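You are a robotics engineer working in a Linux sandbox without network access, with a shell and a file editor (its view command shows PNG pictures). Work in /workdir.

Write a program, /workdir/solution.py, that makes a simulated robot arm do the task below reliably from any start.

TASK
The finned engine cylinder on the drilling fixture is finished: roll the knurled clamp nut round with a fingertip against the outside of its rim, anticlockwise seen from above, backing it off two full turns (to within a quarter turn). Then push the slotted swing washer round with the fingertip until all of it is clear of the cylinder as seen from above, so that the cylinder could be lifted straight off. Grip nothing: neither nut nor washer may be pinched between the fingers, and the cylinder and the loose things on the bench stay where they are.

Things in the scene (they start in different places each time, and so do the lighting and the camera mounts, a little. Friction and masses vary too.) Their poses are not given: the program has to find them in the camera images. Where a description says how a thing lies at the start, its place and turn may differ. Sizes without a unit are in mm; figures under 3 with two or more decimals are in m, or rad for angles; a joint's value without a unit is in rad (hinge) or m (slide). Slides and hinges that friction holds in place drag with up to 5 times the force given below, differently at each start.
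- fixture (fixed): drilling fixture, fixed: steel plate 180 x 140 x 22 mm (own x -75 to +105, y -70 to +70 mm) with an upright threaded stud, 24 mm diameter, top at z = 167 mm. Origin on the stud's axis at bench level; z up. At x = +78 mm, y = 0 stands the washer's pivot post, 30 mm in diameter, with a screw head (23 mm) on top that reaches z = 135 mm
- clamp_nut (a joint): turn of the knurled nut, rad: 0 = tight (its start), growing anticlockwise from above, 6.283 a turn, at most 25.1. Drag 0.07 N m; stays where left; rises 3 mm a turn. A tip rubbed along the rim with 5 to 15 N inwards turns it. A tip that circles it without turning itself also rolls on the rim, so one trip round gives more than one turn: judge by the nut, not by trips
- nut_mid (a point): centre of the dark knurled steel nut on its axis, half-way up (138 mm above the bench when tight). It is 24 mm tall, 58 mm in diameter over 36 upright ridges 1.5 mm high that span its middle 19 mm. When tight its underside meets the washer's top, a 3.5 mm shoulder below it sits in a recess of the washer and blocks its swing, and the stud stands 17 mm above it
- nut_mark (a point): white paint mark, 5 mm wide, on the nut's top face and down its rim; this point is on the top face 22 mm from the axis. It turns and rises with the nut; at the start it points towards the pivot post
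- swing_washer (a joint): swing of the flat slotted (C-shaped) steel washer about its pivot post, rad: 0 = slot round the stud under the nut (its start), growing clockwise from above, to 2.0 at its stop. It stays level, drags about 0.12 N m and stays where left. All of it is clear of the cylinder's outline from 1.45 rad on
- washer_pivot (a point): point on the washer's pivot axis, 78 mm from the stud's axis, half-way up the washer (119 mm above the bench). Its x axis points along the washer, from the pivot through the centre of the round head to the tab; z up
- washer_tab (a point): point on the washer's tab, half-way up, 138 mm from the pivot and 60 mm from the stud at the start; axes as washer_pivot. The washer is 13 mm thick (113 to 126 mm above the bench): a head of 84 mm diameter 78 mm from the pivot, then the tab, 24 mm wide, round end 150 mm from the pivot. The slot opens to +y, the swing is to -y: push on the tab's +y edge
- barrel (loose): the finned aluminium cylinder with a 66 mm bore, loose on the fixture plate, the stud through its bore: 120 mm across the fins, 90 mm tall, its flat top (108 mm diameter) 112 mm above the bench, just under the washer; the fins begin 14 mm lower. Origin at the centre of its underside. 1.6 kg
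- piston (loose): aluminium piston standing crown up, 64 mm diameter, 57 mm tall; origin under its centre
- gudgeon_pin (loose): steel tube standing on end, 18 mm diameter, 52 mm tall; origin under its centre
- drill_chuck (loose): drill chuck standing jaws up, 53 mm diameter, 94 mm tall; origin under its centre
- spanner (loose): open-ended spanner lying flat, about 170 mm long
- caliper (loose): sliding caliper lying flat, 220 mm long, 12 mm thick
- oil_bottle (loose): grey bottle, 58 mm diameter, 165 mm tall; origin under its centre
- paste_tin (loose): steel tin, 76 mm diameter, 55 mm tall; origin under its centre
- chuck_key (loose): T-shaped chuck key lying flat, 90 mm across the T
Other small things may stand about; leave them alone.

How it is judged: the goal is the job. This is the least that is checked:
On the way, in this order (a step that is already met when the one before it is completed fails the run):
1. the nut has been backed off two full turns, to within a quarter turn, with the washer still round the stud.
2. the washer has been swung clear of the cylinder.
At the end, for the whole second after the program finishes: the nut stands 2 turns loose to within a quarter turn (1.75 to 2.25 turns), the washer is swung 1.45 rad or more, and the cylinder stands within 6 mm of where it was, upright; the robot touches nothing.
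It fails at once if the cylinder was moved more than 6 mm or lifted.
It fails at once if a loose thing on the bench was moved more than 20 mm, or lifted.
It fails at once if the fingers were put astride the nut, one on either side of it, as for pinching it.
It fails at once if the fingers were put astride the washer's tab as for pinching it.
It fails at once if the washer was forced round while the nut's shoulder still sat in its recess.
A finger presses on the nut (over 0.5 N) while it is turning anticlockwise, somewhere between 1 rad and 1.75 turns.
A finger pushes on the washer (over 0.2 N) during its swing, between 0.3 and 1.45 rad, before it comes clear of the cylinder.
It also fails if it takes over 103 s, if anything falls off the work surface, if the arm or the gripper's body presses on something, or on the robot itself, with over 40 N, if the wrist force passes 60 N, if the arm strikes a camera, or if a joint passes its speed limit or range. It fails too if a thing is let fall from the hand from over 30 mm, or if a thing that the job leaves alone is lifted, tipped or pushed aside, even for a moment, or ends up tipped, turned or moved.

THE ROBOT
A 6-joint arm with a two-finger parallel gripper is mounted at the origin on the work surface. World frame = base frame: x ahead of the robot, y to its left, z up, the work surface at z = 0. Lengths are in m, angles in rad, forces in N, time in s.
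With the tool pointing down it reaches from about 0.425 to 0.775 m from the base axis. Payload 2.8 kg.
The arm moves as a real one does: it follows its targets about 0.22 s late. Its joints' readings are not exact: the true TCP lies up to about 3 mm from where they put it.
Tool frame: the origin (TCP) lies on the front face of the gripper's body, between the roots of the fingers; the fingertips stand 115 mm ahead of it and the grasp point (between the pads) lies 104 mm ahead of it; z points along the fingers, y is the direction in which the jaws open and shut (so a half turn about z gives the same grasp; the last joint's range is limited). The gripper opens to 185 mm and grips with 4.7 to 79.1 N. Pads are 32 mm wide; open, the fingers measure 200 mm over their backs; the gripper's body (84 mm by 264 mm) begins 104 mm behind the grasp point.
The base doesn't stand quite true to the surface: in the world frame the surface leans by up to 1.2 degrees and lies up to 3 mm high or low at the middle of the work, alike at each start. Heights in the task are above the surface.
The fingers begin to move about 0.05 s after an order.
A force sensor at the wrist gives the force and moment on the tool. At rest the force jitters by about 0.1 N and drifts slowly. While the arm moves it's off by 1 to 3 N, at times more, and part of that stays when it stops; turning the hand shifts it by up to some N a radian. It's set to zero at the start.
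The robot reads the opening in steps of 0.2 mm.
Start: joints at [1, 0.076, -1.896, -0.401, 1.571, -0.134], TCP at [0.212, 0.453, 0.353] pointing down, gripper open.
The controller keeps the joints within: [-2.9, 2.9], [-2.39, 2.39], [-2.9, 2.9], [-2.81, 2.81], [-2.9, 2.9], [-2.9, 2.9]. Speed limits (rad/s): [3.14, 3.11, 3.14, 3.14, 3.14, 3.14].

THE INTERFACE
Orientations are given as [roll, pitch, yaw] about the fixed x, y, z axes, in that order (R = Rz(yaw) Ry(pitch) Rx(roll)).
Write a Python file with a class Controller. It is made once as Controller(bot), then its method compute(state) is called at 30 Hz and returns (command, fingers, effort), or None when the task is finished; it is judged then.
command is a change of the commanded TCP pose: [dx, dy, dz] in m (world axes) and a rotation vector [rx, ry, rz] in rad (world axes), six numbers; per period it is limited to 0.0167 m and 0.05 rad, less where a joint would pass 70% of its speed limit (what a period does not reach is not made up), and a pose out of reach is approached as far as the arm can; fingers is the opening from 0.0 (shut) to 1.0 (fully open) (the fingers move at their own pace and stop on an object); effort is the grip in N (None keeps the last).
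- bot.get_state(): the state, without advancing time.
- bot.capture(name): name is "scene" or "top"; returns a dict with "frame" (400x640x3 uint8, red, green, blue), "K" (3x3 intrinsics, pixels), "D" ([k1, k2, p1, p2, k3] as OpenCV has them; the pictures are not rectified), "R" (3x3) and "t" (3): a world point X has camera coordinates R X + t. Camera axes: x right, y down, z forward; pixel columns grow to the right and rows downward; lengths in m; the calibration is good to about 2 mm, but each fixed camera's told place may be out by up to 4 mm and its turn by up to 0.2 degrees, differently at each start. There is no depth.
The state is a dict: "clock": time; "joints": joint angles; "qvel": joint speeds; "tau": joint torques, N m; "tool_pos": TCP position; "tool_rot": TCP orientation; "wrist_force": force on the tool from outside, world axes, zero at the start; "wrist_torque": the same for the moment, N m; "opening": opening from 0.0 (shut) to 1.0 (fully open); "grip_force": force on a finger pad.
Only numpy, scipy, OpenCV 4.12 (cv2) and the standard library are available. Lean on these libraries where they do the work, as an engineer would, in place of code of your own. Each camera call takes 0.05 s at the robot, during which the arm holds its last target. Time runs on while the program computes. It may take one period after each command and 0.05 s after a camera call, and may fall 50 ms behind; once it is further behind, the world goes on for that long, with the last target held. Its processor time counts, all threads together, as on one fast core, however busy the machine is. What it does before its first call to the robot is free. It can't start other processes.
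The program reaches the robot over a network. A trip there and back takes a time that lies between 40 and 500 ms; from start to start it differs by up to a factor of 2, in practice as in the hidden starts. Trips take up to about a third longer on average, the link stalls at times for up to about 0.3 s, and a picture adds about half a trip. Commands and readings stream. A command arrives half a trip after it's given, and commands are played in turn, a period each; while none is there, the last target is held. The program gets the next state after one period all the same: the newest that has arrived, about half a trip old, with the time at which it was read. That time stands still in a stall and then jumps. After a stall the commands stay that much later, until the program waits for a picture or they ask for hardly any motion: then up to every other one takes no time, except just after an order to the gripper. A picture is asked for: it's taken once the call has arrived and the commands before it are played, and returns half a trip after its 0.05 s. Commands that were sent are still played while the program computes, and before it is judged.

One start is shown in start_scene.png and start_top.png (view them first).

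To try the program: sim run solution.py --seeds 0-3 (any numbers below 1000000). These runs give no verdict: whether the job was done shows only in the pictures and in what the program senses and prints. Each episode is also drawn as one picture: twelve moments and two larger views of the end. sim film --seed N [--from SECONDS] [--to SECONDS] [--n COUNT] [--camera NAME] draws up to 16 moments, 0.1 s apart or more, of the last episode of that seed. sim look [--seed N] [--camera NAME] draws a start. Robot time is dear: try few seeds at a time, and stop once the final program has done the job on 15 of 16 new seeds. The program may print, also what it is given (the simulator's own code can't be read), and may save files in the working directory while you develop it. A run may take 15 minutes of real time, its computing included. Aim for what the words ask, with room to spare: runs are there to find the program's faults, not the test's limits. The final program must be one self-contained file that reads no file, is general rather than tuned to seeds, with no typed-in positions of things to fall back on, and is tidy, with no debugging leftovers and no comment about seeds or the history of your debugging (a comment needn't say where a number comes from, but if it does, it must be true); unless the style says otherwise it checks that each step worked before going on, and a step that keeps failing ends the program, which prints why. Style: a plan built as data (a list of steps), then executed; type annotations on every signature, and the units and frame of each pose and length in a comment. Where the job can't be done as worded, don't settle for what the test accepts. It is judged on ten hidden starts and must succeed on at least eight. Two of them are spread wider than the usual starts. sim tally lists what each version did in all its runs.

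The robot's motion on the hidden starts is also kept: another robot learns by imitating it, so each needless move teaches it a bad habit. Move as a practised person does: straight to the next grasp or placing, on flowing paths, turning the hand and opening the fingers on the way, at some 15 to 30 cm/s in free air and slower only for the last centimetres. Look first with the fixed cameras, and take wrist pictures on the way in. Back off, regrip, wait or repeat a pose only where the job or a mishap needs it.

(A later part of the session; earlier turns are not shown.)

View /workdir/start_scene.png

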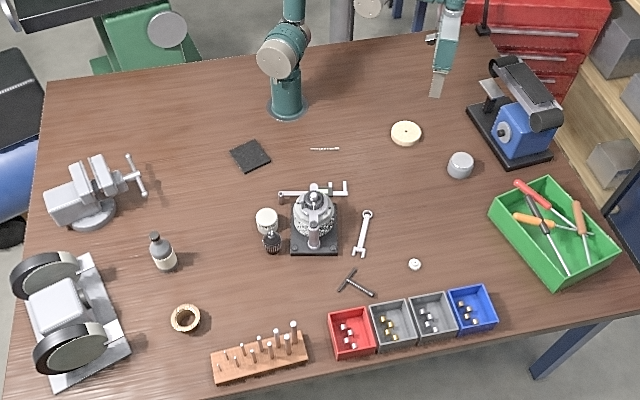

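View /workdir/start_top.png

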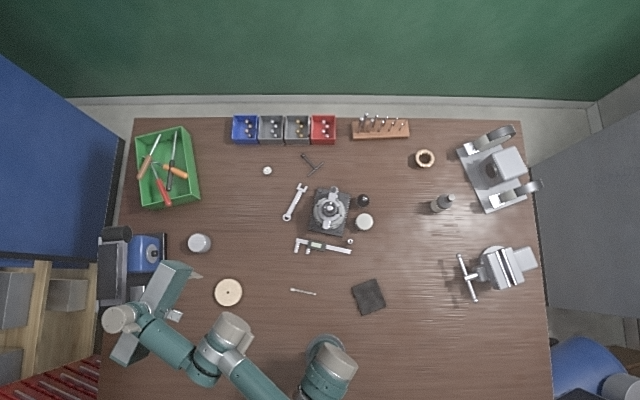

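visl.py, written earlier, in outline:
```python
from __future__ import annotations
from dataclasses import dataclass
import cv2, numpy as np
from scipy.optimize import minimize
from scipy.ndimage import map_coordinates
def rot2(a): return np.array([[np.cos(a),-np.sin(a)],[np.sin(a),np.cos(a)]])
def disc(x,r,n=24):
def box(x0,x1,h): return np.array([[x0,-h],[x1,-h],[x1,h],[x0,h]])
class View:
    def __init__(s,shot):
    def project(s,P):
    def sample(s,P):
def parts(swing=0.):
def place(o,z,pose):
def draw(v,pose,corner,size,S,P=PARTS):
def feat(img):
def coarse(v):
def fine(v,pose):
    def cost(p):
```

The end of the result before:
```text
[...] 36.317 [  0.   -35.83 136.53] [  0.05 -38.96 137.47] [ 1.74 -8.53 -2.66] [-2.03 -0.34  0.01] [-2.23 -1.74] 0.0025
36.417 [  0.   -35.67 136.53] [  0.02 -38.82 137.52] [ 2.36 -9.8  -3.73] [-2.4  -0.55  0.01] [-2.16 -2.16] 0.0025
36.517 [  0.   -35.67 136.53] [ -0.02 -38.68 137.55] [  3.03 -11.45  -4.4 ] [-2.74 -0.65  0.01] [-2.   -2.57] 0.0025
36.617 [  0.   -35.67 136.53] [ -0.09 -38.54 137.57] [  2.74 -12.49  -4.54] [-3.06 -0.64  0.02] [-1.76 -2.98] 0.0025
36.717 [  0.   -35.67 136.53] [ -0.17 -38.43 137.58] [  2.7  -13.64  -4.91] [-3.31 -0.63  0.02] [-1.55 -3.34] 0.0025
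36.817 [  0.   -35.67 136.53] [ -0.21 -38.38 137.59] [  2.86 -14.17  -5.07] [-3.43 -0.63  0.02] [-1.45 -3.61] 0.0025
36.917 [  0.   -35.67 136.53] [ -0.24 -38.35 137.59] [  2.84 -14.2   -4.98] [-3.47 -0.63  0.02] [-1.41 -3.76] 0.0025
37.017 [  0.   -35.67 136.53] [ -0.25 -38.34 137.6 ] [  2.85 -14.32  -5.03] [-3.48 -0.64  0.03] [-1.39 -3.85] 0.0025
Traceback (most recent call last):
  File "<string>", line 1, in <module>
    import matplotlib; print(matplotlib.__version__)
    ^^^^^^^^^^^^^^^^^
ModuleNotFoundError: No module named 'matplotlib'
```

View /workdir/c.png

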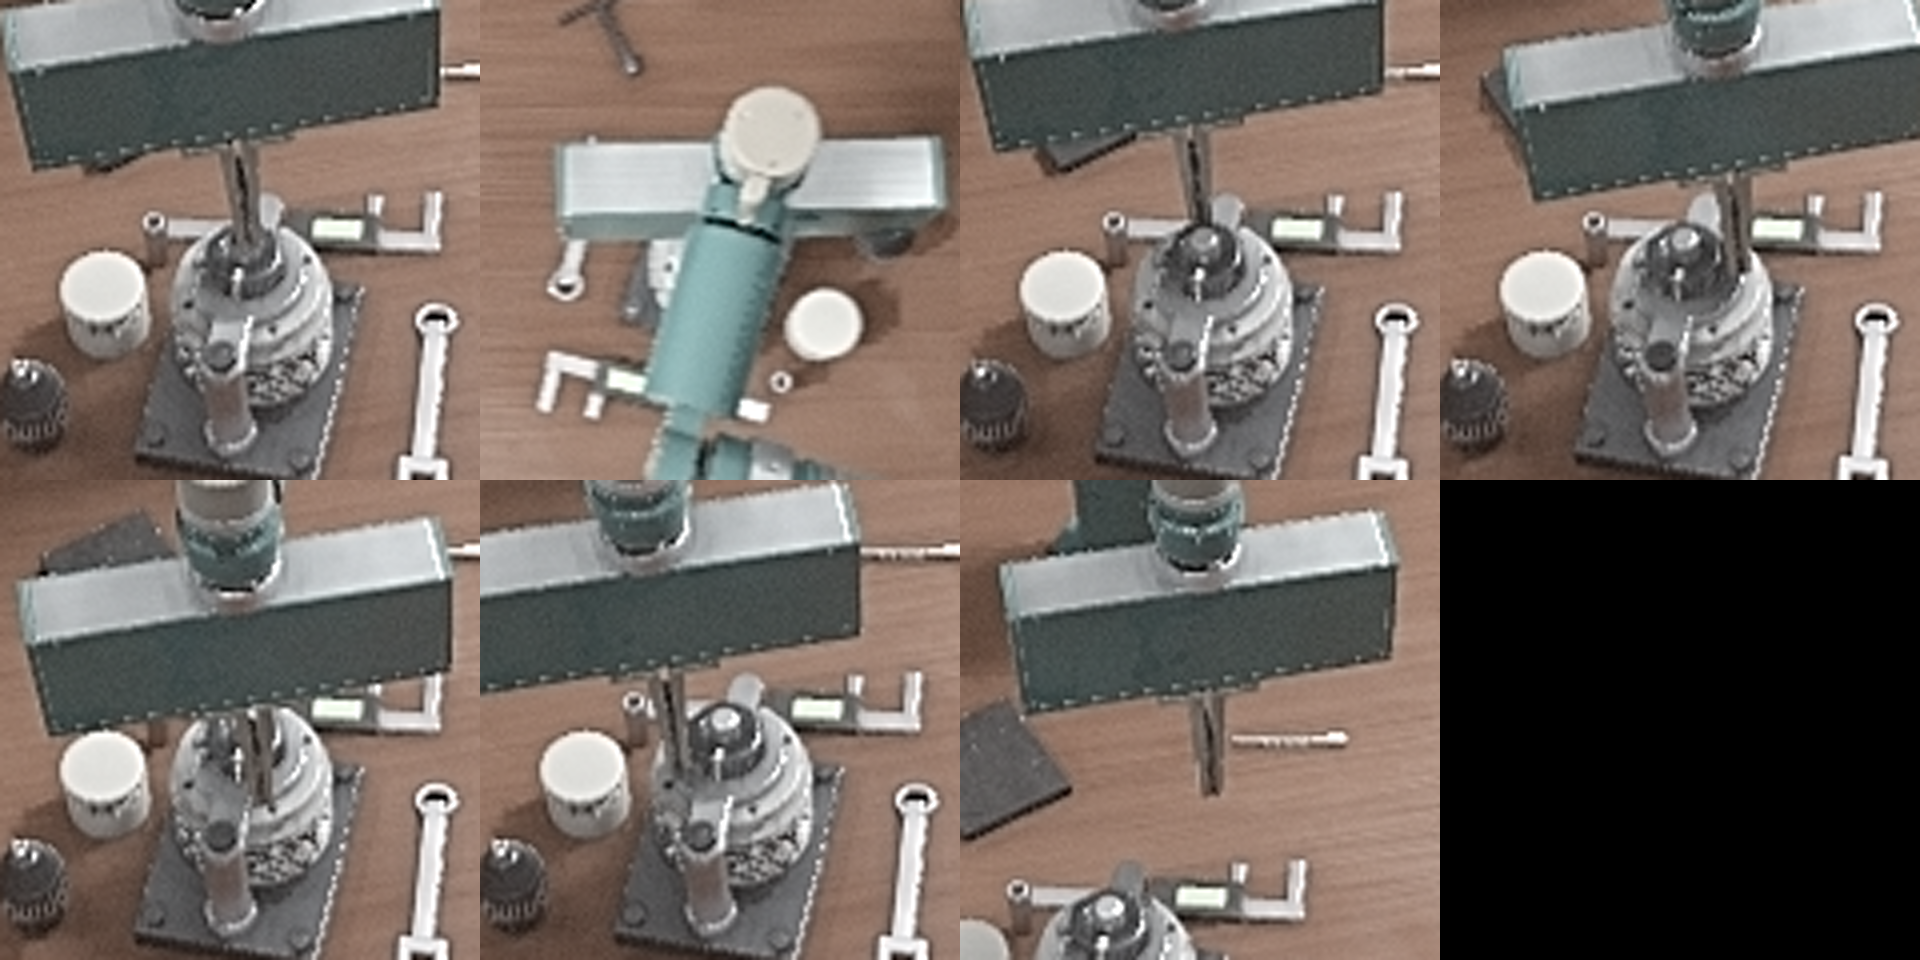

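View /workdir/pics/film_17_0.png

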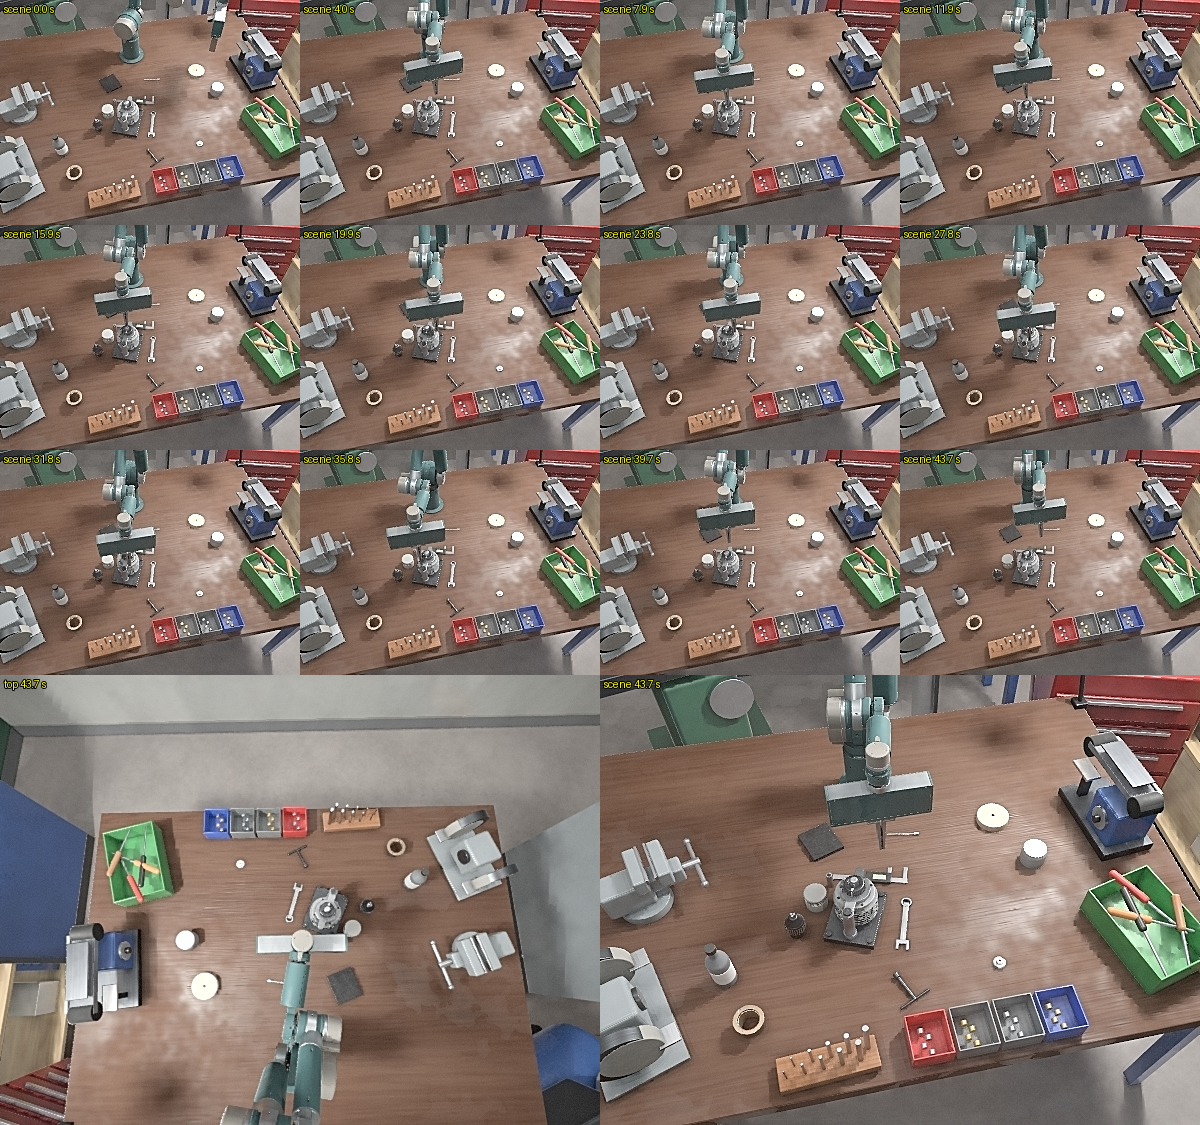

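```bash
cd /workdir; cat > e2_.py <<'E'
H=np.array([.016,.008]); RN=.0288
def track():
    pts=[];nrm=[]
    for k,sg in enumerate(([-1,1],[-1,-1],[1,-1],[1,1])):
        a=np.pi/2*(k+1)+np.linspace(0,np.pi/2,25); n=np.c_[np.cos(a),np.sin(a)]
        pts.append(H*sg+RN*n);nrm.append(n)
    P=np.vstack([[[0,H[1]+RN]],*pts,[[0,H[1]+RN]]]);N=np.vstack([[[0,1]],*nrm,[[0,1]]])
    return np.r_[0,np.cumsum(np.linalg.norm(np.diff(P,axis=0),axis=1))],np.c_[P,N]
TS,TP=track()
def at(s):
    r=np.array([np.interp(s%TS[-1],TS,c) for c in TP.T]); return r[:2],r[2:]
def comp(p):
    a=np.arctan2(p[1],p[0]); R=np.eye(3);R[:2,:2]=rot2(a)
    return R@np.array([[.22,0,.187],[0,.26,0],[.187,0,.21]])@R.T*1e-3
class Controller(Base):
    name='e2_'
    @property
    def mt(s): return s.st['tool_pos']+Rot.from_euler('xyz',s.st['tool_rot']).apply([0,0,.115])
    def run(s):
        c=s.r['a'][:3].copy(); c[:2]=.7*c[:2]+.3*s.r['b'][:2]; yaw=s.r['b'][3]=(s.r['b'][3]+np.pi)%(2*np.pi)-np.pi; Rf=rot2(yaw); c0=c.copy()
        W=lambda x,y,z:np.r_[c[:2]+Rf@[x,y],c[2]+z]
        yield from s.go(c+[0,0,.179],3,yaw); yield from s.wait(.4); s.f0=s.st['wrist_force']
        s.tag='z'; yield from s.probe([0,0,-1],.004,2,.026); yield from s.wait(.2)
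        c[2]=s.mt[2]-.167; print('c',c,'yaw',yaw,'X',s.r['X']); s.tag=''
        yield from s.go(c+[0,0,.18],.3); yield from s.go(W(.008,.048,.18),.5); yield from s.go(W(.008,.048,.136),.6); yield from s.wait(.4)
        s.f0=s.st['wrist_force']; C=comp(c); N=13.; T=0.; P=np.eye(2)*.004**2; sc=-.008; v=0; out=.014; dz=0; touched=0; nxt=.06
        s.tag='roll'; prev=None; rolled=0
        while sc<4*np.pi*RN-.008:
            q=Rf.T@(s.mt[:2]-c[:2]); k=q-np.clip(q,-H,H); d=np.linalg.norm(k); n=Rf@k/d; t=np.array([-n[1],n[0]])
            F=s.F; fn=F[:2]@n; e=d-RN
            con=fn>2.5
            P=P+np.eye(2)*.00012**2
            if con:
                g=P@n/(n@P@n+.001**2); c[:2]+=g*e; P=P-np.outer(g,n@P)
                T+=.05*(-F[:2]@t-T) if v>0 else 0
                dz=np.clip(dz+F[2]*.00002,-.003,.003)
                if prev is not None: rolled+=(s.mt[:2]-prev)@t
            elif e<0: c[:2]+=.3*e*n
            prev=s.mt[:2]
            out=max(0,out-.012/30); touched=touched or fn>7
            if touched: v=min(v+.04/30,.014 if sc<.04 else .028); sc+=v/30
            p,m=at(sc); mw=Rf@m; Fd=np.r_[N*mw-T*np.array([-mw[1],mw[0]]),0]
            tgt=W(*(p+out*m),.136+dz+max(sc,0)/RN/2/np.pi*.003)-C@Fd
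            yield s.tip+np.clip(tgt-s.tip,-.002,.002),yaw
            s.log[-1].update(fn=fn,ft=-F[:2]@t,fz=F[2],e=e,c=c.copy(),sc=sc,rolled=rolled,T=T,dz=dz,mt=s.mt,f0=s.f0)
            if sc>nxt: s.pic(); nxt+=.06
        s.tag='end'; yield from s.wait(.5); s.pic(); print('rolled',rolled/RN/2/np.pi,'dc',c-c0,'T',T)
        p,m=at(sc); yield from s.go(W(*(p+.008*m),.142),.4)
        def arc(a,back,z): return W(*(np.array([.078,0])+rot2(-a)@[-.144,-.02-back]),z)
        yield from s.go(arc(0,.008,.14),.6); yield from s.go(arc(0,.008,.119),.5); s.tag='push'
        for u in np.linspace(0,1,110):
            a=-.055+1.78*u*u*(3-2*u); yield arc(a,0,.119),yaw-max(a,0)
        yield from s.wait(.3); s.tag='up'; yield from s.go(arc(1.72,.015,.19),.7); yield from s.wait(.4); s.pic(); s.pic('top')
E
cat visl.py base.py e2_.py > e2.py; sim run e2.py --seeds 1-3
cat > a2.py <<'E'
import pickle,glob,numpy as np,cv2,sys
from visl import *
def plot(series,W=1800,Hh=300,lim=(-15,35)):
    im=np.full((Hh,W,3),255,np.uint8); Y=lambda v:(Hh*(lim[1]-np.asarray(v))/(lim[1]-lim[0]))
    for g in range(lim[0],lim[1],5): cv2.line(im,(0,int(Y(g))),(W,int(Y(g))),(0,0,0) if g==0 else (220,220,220))
    for v,col in series: cv2.polylines(im,[np.c_[np.linspace(0,W,len(v)),Y(v)].astype(np.int32)],False,col,1,cv2.LINE_AA)
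    return im
if __name__=='__main__':
  out=[];pic=[]
  for f in sorted(glob.glob('data/e2_*'))[-int(sys.argv[1]):]:
    d=pickle.load(open(f,'rb'));L=[l for l in d['log'] if 'fn' in l];g=lambda k:np.array([l[k] for l in L])
    print(f,g('clock')[[0,-1]]);c=g('c')
    out.append(plot([(g('fn'),(0,0,255)),(g('ft'),(255,0,0)),(g('fz'),(0,160,0)),((c-c[-1])[:,0]*5e3,(0,150,255)),((c-c[-1])[:,1]*5e3,(255,0,255)),(g('dz')*1e3,(0,0,0))]))
    r=[]
    for p in [dict(d['first']['scene'],i=0)]+d['pics']:
        v=View(p);u=v.project(d['r']['b'][:3]+[0,0,.14]).astype(int); h=22 if p.get('tag')!='up' else 70
        im=cv2.resize(p['frame'][u[1]-h:u[1]+h,u[0]-h:u[0]+h,::-1],(380,380),interpolation=cv2.INTER_CUBIC)
        l=[l for l in d['log'][:p['i']] if 'fn' in l]
        if l and h==22:
            a=l[-1]['rolled']/.0288;cv2.putText(im,'%.2f'%(a/2/np.pi),(5,25),0,.8,(0,255,255),2)
            w=(v.project(place(np.array([[np.cos(a),np.sin(a)]])*.036,.15+a*.00048,d['r']['b']))[0]-u+h+.5)*380/2/h;cv2.circle(im,tuple(w.astype(int)),5,(0,0,255),-1)
        r.append(im)
    r=(r+[r[0]*0]*10)[:10]; pic+=[np.hstack(r[:5]),np.hstack(r[5:])]
  cv2.imwrite('p.png',np.vstack(out));cv2.imwrite('c.png',np.vstack(pic))
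E
python3 a2.py 3
```

View /workdir/p.png

View /workdir/c.png

```text
seed 1: ran (39.43 s, 0.55 s of it while the program computed)
  peaks (forces smoothed over 0.04 s; joint_speed as a share of its limit): {'wrist_N': 39.67, 'joint_speed': 0.29}
  printed:
    c [ 0.46492178  0.16307137 -0.00411449] yaw 0.35308144206394587 X [ 0.46379567  0.16315966 -0.00701422]
    rolled 1.8856578478057775 dc [ 0.00218151 -0.00349948 -0.00411449] T 4.4507199887072995
    /workdir/data/e2_1799224123465406563.pkl
seed 2: ran (37.24 s, 0.54 s of it while the program computed)
  peaks (forces smoothed over 0.04 s; joint_speed as a share of its limit): {'wrist_N': 38.22, 'joint_speed': 0.28}
  printed:
    c [ 0.55738107 -0.10234188 -0.00206735] yaw -0.3263317120021214 X [ 0.55783049 -0.10057121  0.00806268]
    rolled 1.9102433620551016 dc [-0.00501376 -0.00130843 -0.00206735] T 4.550973789259043
    /workdir/data/e2_1799224122887814850.pkl
seed 3: ran (37.56 s, 0.53 s of it while the program computed)
  peaks (forces smoothed over 0.04 s; joint_speed as a share of its limit): {'wrist_N': 58.35, 'joint_speed': 0.29}
  printed:
    c [ 0.57429613 -0.09625668 -0.00200972] yaw 0.059300231895945466 X [ 5.74296706e-01 -9.62019639e-02 -2.08280257e-04]
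    rolled 1.893529205486665 dc [-0.00340369  0.00134747 -0.00200972] T 4.225663808425417
    /workdir/data/e2_1799224120987827821.pkl
seed 1 drawn, picture: /workdir/pics/film_20_1.png
seed 2 drawn, picture: /workdir/pics/film_20_2.png
seed 3 drawn, picture: /workdir/pics/film_20_3.png
3 run
data/e2_1799224120987827821.pkl [10.5417 28.175 ]
data/e2_1799224122887814850.pkl [10.4083 28.0917]
data/e2_1799224123465406563.pkl [11.2417 29.8417]
```

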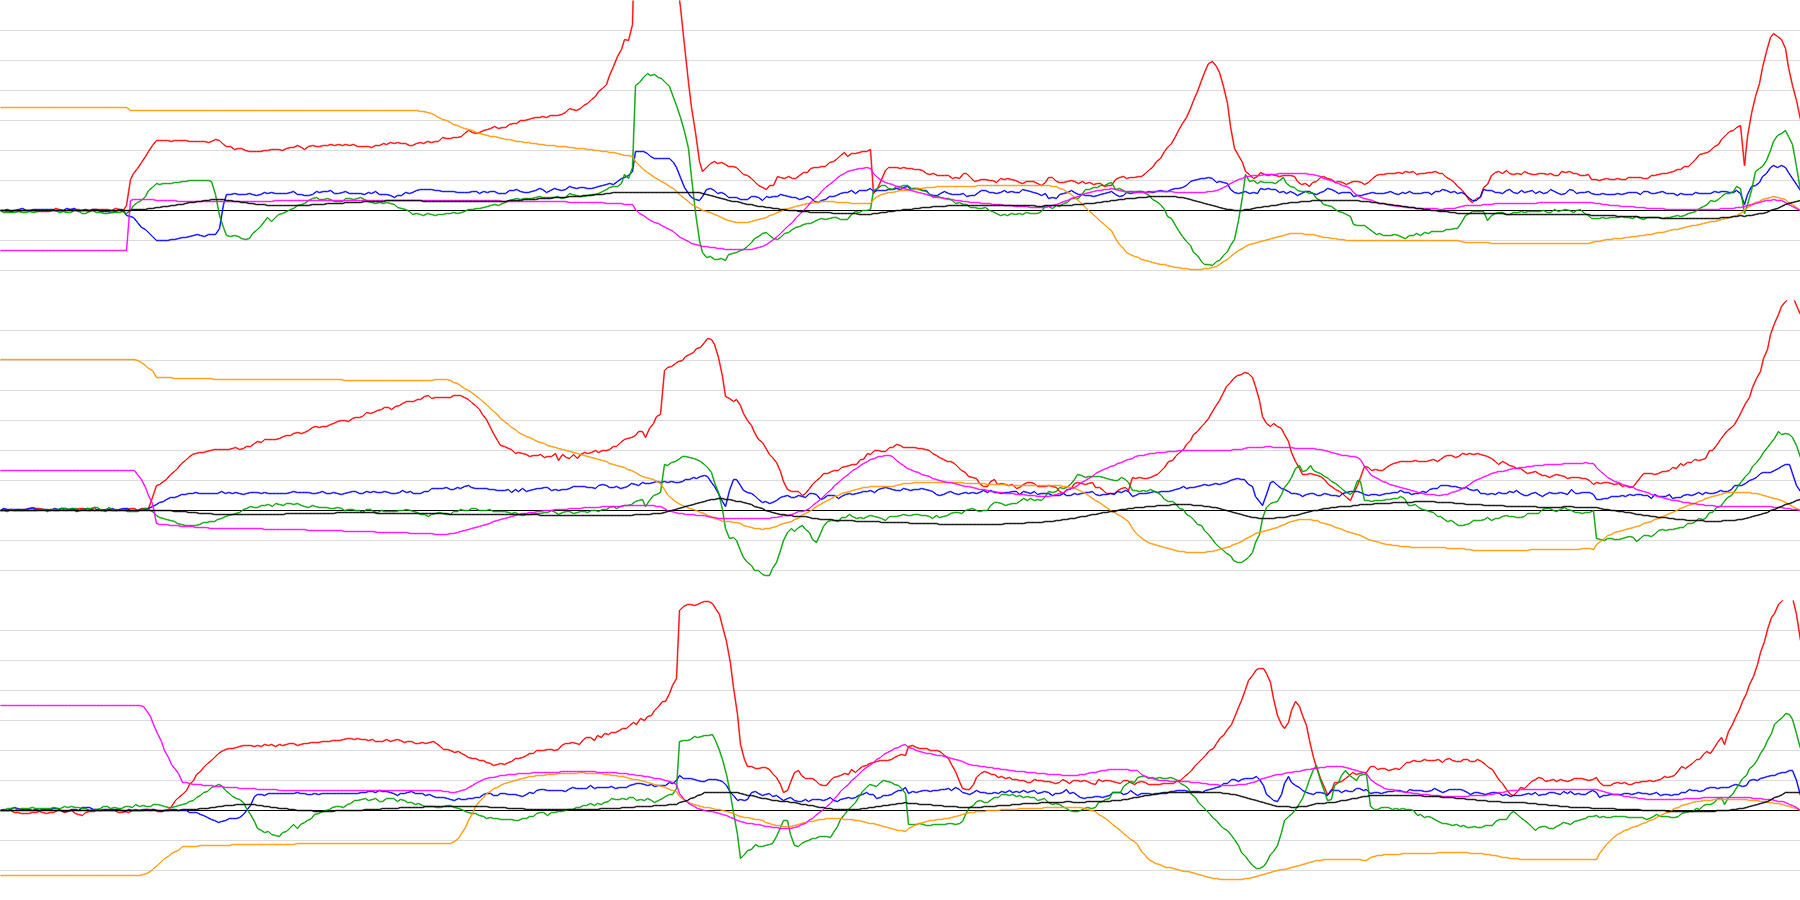

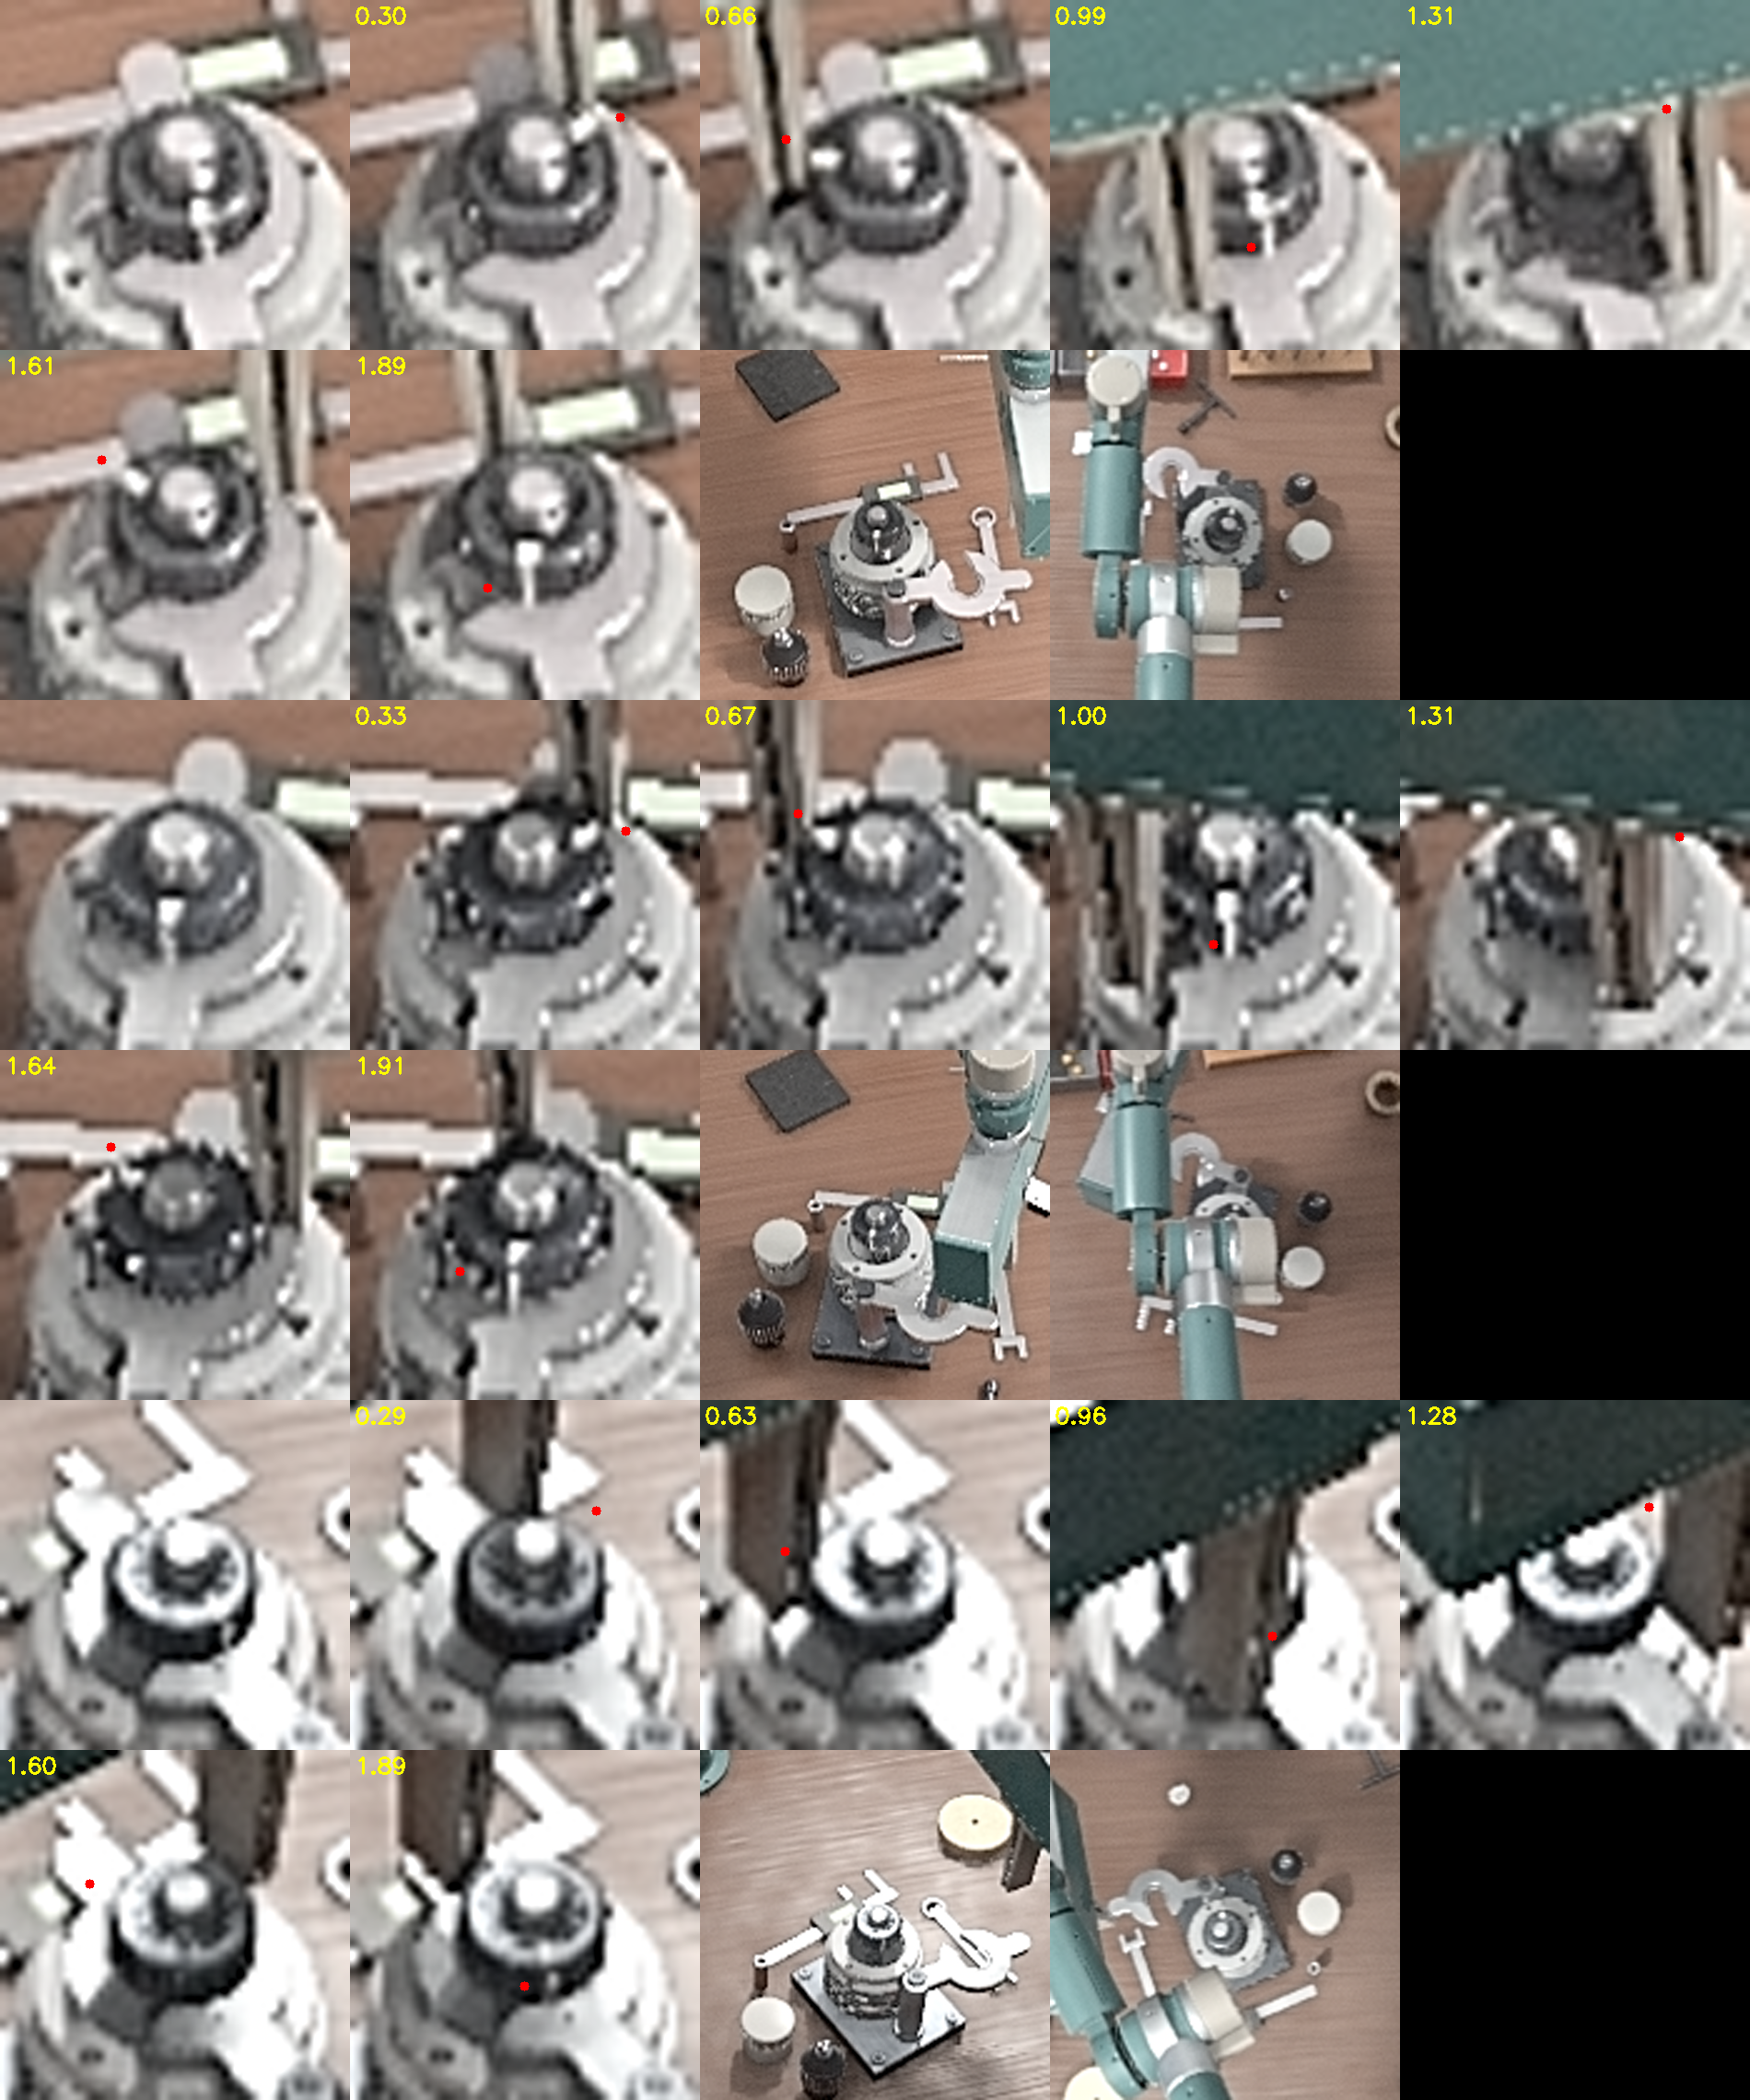

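```bash
cd /workdir; cat > a3.py <<'E'
import pickle,glob,numpy as np,cv2,sys
from visl import *
from scipy.optimize import least_squares
from scipy.spatial.transform import Rotation as Rot
np.set_printoptions(precision=3,suppress=True,linewidth=200)
from a2 import plot
H=np.array([.016,.008]);out=[]
im=np.full((800,1000,3),255,np.uint8)
for f,col in zip(sorted(glob.glob('data/e2_*'))[-3:],((255,0,0),(0,150,0),(0,0,255))):
    d=pickle.load(open(f,'rb'));L=[l for l in d['log'] if 'fn' in l and l['fn']>4];g=lambda k:np.array([l[k] for l in L])
    Rf=rot2(d['r']['b'][3]);mt=g('mt')
    def res(c):
        q=(mt[:,:2]-c)@Rf; k=q-np.clip(q,-H,H); return np.linalg.norm(k,axis=1)-.029,q,k
    c=least_squares(lambda c:res(c)[0]*1e3,L[-1]['c'][:2]).x; e,q,k=res(c)
    for p in q: cv2.circle(im,(int(500+p[0]*1e4),int(400-p[1]*1e4)),2,col,-1)
    out.append(plot([(e*1e4,(0,0,0)),(g('fn'),(0,0,255)),(np.arctan2(k[:,1],k[:,0])*4,(255,0,0)),((mt[:,2]-mt[0,2])*2e3,(0,150,0))],lim=(-25,35)))
    # compliance
    A=d['log'];cmd=np.array([l['cmd'] for l in A])-[0,0,.115];idx=[i for i,l in enumerate(A) if 'fn' in l and l['fn']>4]
    a=np.arctan2(c[1],c[0]);R=np.eye(3);R[:2,:2]=rot2(a);F=(g('wrist_force')-g('f0'))@R
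    from scipy.signal import lfilter
    best=[]
    for dl in range(0,12):
      for tau in(.5,1,2,3,4,5):
        al=1/(1+tau);y=lfilter([al],[1,al-1],cmd-cmd[0],axis=0)+cmd[0]
        D=(mt-y[np.array(idx)-dl])@R*1e3;X=np.c_[F,np.ones(len(F))];w=np.linalg.lstsq(X,D,rcond=None)[0];best.append((np.std(D-X@w),dl,tau,w.T))
    b=min(best,key=lambda b:b[0]);print(c,b[:3]);print(b[3])
    P=[l for l in A if l['tag']=='push'];print(np.array([np.linalg.norm(l['wrist_force']-L[0]['f0']) for l in P[::4]]).round(1))
    P=[l for l in A if l['tag']=='z'];print(np.array([l['wrist_force'][2]-L[0]['f0'][2] for l in P[-12:]]).round(1))
cv2.imwrite('c.png',im);cv2.imwrite('p.png',np.vstack(out))
E
python3 a3.py
```

View /workdir/p.png

View /workdir/c.png

```text
[ 0.571 -0.095] (np.float64(1.1541960183571807), 10, 0.5)
[[ 0.254  0.057  0.335  0.588]
 [ 0.021  0.379 -0.031  0.493]
 [ 0.174 -0.104  0.225  0.522]]
[0.2 0.7 0.4 0.3 0.8 0.4 3.7 2.1 2.3 2.5 2.4 2.7 3.  2.7 3.1 3.  1.3 1.5 2.4 2.2 2.6 2.2 1.8 1.6 0.9 1.3 1.5 1.5 1.9 1.9]
[-0.2 -0.1 -0.2 -0.1 -0.1  1.1  5.9  6.6  8.  10.1 11.9 13.7]
[ 0.552 -0.103] (np.float64(1.2445369394644292), 7, 0.5)
[[ 0.186  0.052  0.141  0.447]
 [-0.11   0.35  -0.134  0.015]
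 [ 0.107 -0.101  0.18   1.26 ]]
[0.8 0.3 0.3 0.2 0.5 0.8 2.9 3.9 4.4 4.  4.5 3.7 4.  4.5 4.6 4.8 4.5 4.7 4.7 5.3 4.8 4.3 4.1 4.4 4.1 3.7 3.5 3.1 3.2 3.5]
[ 0.   0.   0.1 -0.1  0.1  1.8  6.9  7.9  9.8 11.4 13.5 15.1]
[0.467 0.16 ] (np.float64(1.3040220103645666), 11, 0.5)
[[ 0.204 -0.021  0.214  0.298]
 [ 0.027  0.341 -0.011  0.234]
 [ 0.145 -0.142  0.237  0.792]]
[1.3 0.5 0.3 0.4 0.7 0.9 0.6 6.9 7.7 7.  3.8 5.1 5.8 5.5 5.9 7.2 7.4 6.3 8.  8.  6.7 6.8 6.8 6.1 6.4 6.3 5.8 5.2 5.1 5.5]
[ 0.3  0.4  0.4  0.5  0.5  2.4  8.6 10.  11.6 13.3 15.3 17.2]
```

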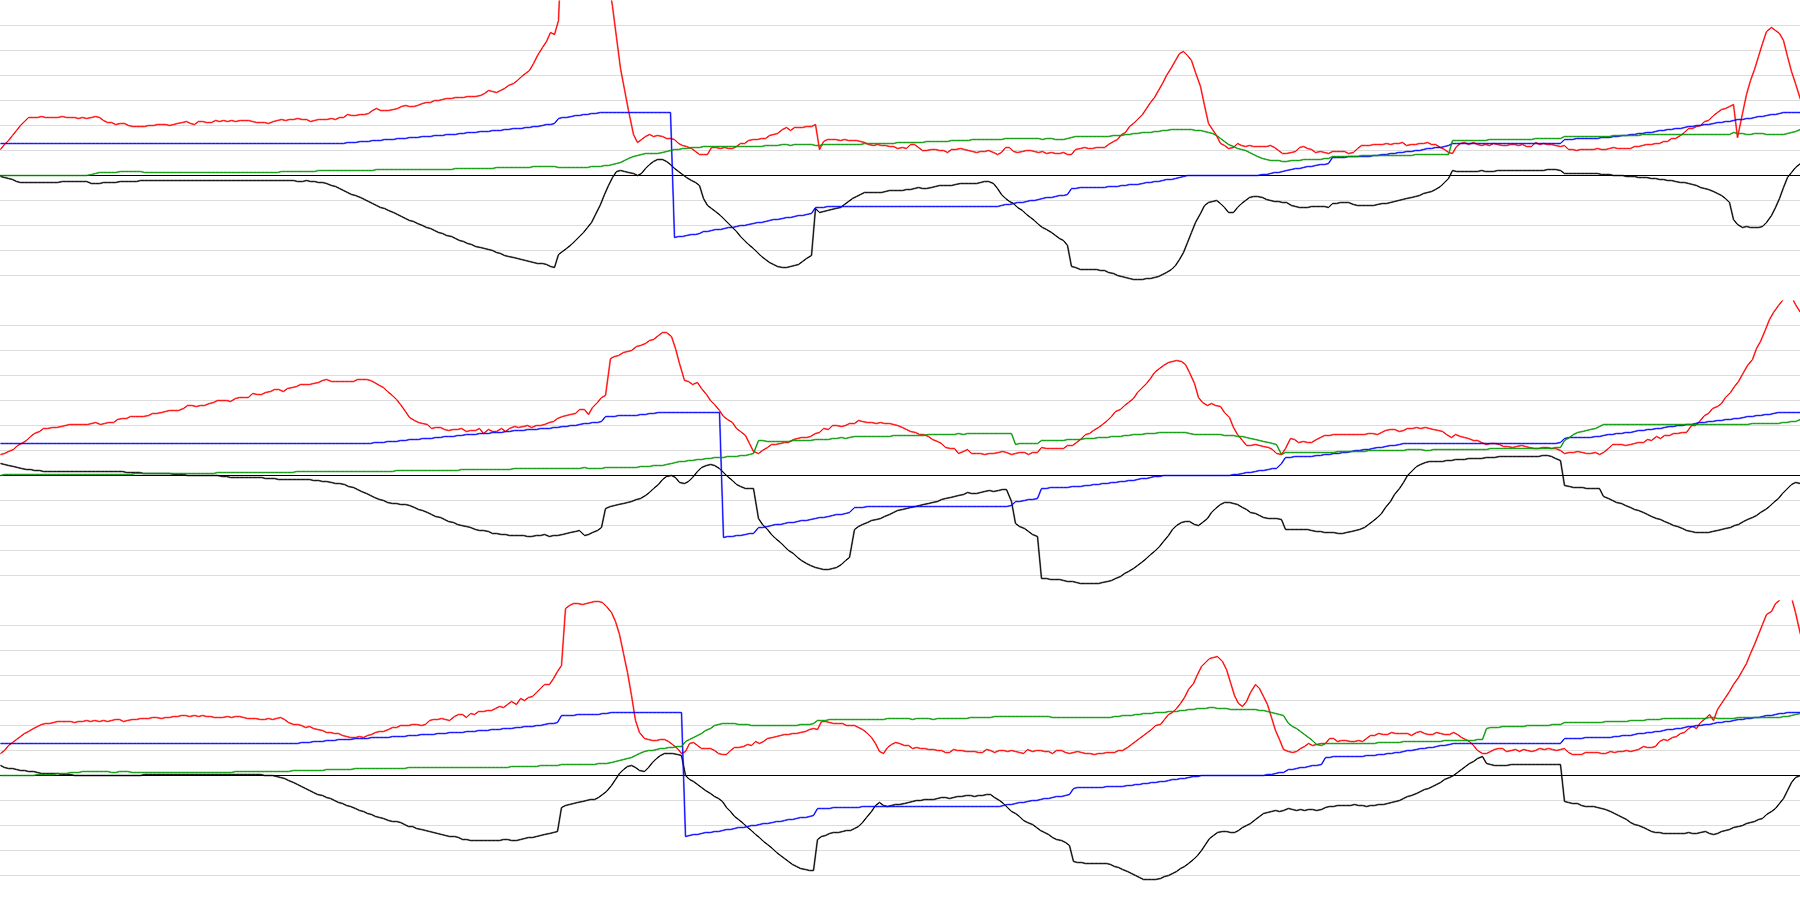

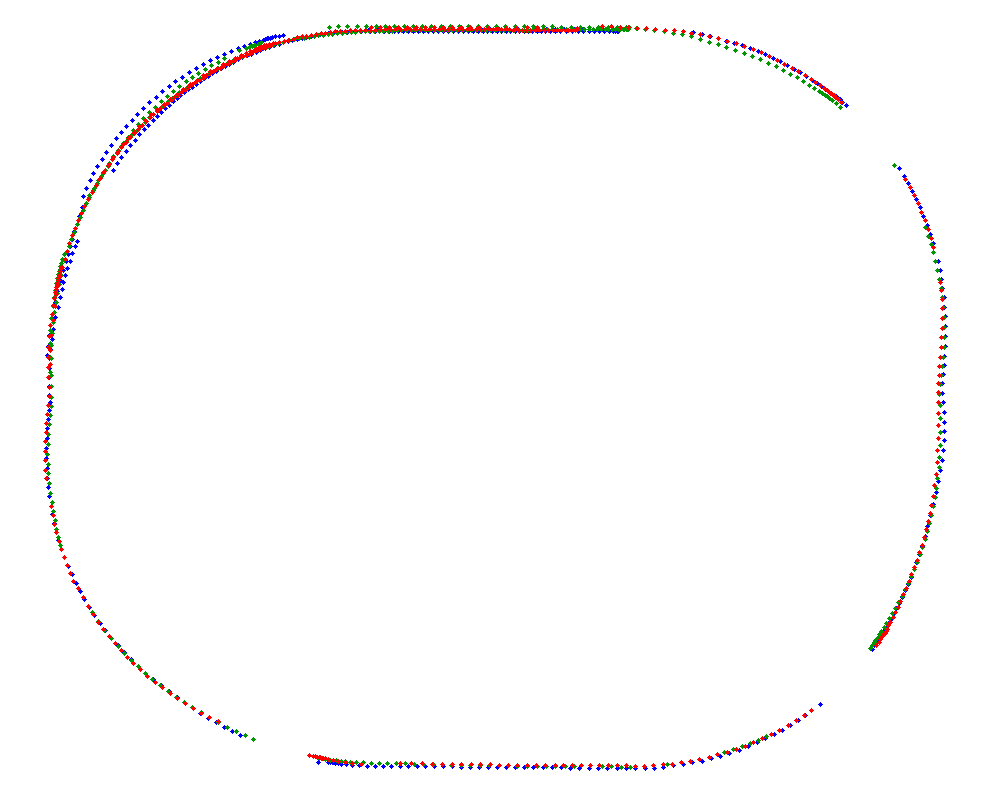

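```bash
cd /workdir; cat > a4.py <<'E'
import pickle,glob,numpy as np
from visl import *
from scipy.optimize import least_squares
from scipy.signal import lfilter
from scipy.spatial.transform import Rotation as Rot
np.set_printoptions(precision=3,suppress=True,linewidth=200)
def filt(t,x,tau,tau2):
    tt=np.arange(t[0]-1,t[-1]+1,.002); y=np.array([np.interp(tt,t,c) for c in x.T]).T-x[0]
    for T in(tau,tau2):
        a=1-np.exp(-.002/max(T,1e-4)); y=lfilter([a],[1,a-1],y,axis=0)
    return tt,y+x[0]
for f in sorted(glob.glob('data/e[12]_*')):
    d=pickle.load(open(f,'rb'));A=d['log'];g=lambda k,L:np.array([l[k] for l in L])
    L=A[:100];cmd=g('cmd',L);t=np.arange(100)/30+L[0]['clock'];ck=g('clock',L)
    print(f,np.round(np.diff(ck[:20]),3))
    def r(p):
        tt,y=filt(t,cmd,p[1],p[2]);return (np.array([np.interp(ck-p[0],tt,c) for c in y.T]).T-g('tool_pos',L)).ravel()*1e3
    s=least_squares(r,[.2,.12,.04],diff_step=1e-2);print(s.x,np.std(s.fun))
    if 'e1' in f: continue
    # compliance, one delay per stretch between pictures
    br=[i for i,l in enumerate(A) if l['tag']=='roll'][0];bs=[br]+[p['i'] for p in d['pics'] if p['tag']=='roll']+[[i for i,l in enumerate(A) if l['tag']=='roll'][-1]]
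    c=A[bs[-1]]['c'];R=np.eye(3);R[:2,:2]=rot2(np.arctan2(c[1],c[0]))
    def r2(p,ret=False):
        D=[];F=[]
        for k,(a,b) in enumerate(zip(bs,bs[1:])):
            L=A[a:b];t=np.arange(b-a)/30;ck=g('clock',L);t=t+np.median(ck-t)
            tt,y=filt(t,g('cmd',L)-[0,0,.115],s.x[1],s.x[2]);y=np.array([np.interp(ck-p[k],tt,c) for c in y.T]).T
            D.append(((g('mt',L)-y)@R*1e3)[14:]);F.append(((g('wrist_force',L)-L[0]['f0'])@R)[14:])
        D=np.vstack(D);F=np.vstack(F);X=np.c_[F,np.ones(len(F))];w=np.linalg.lstsq(X,D,rcond=None)[0]
        return w.T if ret else (D-X@w).ravel()
    s2=least_squares(r2,[s.x[0]]*(len(bs)-1),diff_step=1e-2,loss='soft_l1',f_scale=.3);print(c,s2.x,s2.fun.reshape(-1,3).std(0));print(r2(s2.x,True))
E
python3 a4.py
```

```text
data/e1_1799223977302466639.pkl [0.033 0.033 0.033 0.033 0.033 0.033 0.033 0.033 0.033 0.033 0.033 0.033 0.033 0.033 0.033 0.033 0.033 0.033 0.033]
[0.294 0.16  0.001] 0.9286984416465794
data/e2_1799224120987827821.pkl [0.033 0.033 0.033 0.033 0.033 0.033 0.033 0.033 0.033 0.033 0.033 0.033 0.033 0.033 0.033 0.033 0.033 0.033 0.033]
[0.264 0.158 0.001] 0.9785979759303833
[ 0.571 -0.095 -0.002] [0.273 0.229 0.212 0.194 0.218 0.296] [0.752 0.874 0.748]
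[[ 0.254  0.016  0.278  0.522]
 [ 0.047  0.377  0.005  0.059]
 [ 0.161 -0.099  0.224  0.49 ]]
data/e2_1799224122887814850.pkl [0.033 0.033 0.033 0.033 0.033 0.033 0.033 0.033 0.033 0.033 0.033 0.033 0.033 0.033 0.033 0.033 0.033 0.033 0.033]
[0.213 0.159 0.001] 0.9681798224442906
[ 0.552 -0.104 -0.002] [0.235 0.188 0.134 0.128 0.13  0.196] [0.495 1.151 1.286]
[[ 0.173 -0.047  0.183  0.268]
 [-0.02   0.34  -0.079 -0.489]
 [ 0.111 -0.079  0.221  1.177]]
data/e2_1799224123465406563.pkl [0.033 0.033 0.033 0.033 0.033 0.033 0.033 0.033 0.033 0.033 0.033 0.033 0.033 0.033 0.033 0.033 0.033 0.033 0.033]
[0.319 0.141 0.001] 0.896976265276784
[ 0.467  0.16  -0.004] [0.312 0.347 0.27  0.253 0.281 0.309] [0.405 0.914 0.847]
[[ 0.222 -0.048  0.27   0.226]
 [ 0.061  0.366  0.03  -0.322]
 [ 0.157 -0.126  0.271  0.73 ]]
```

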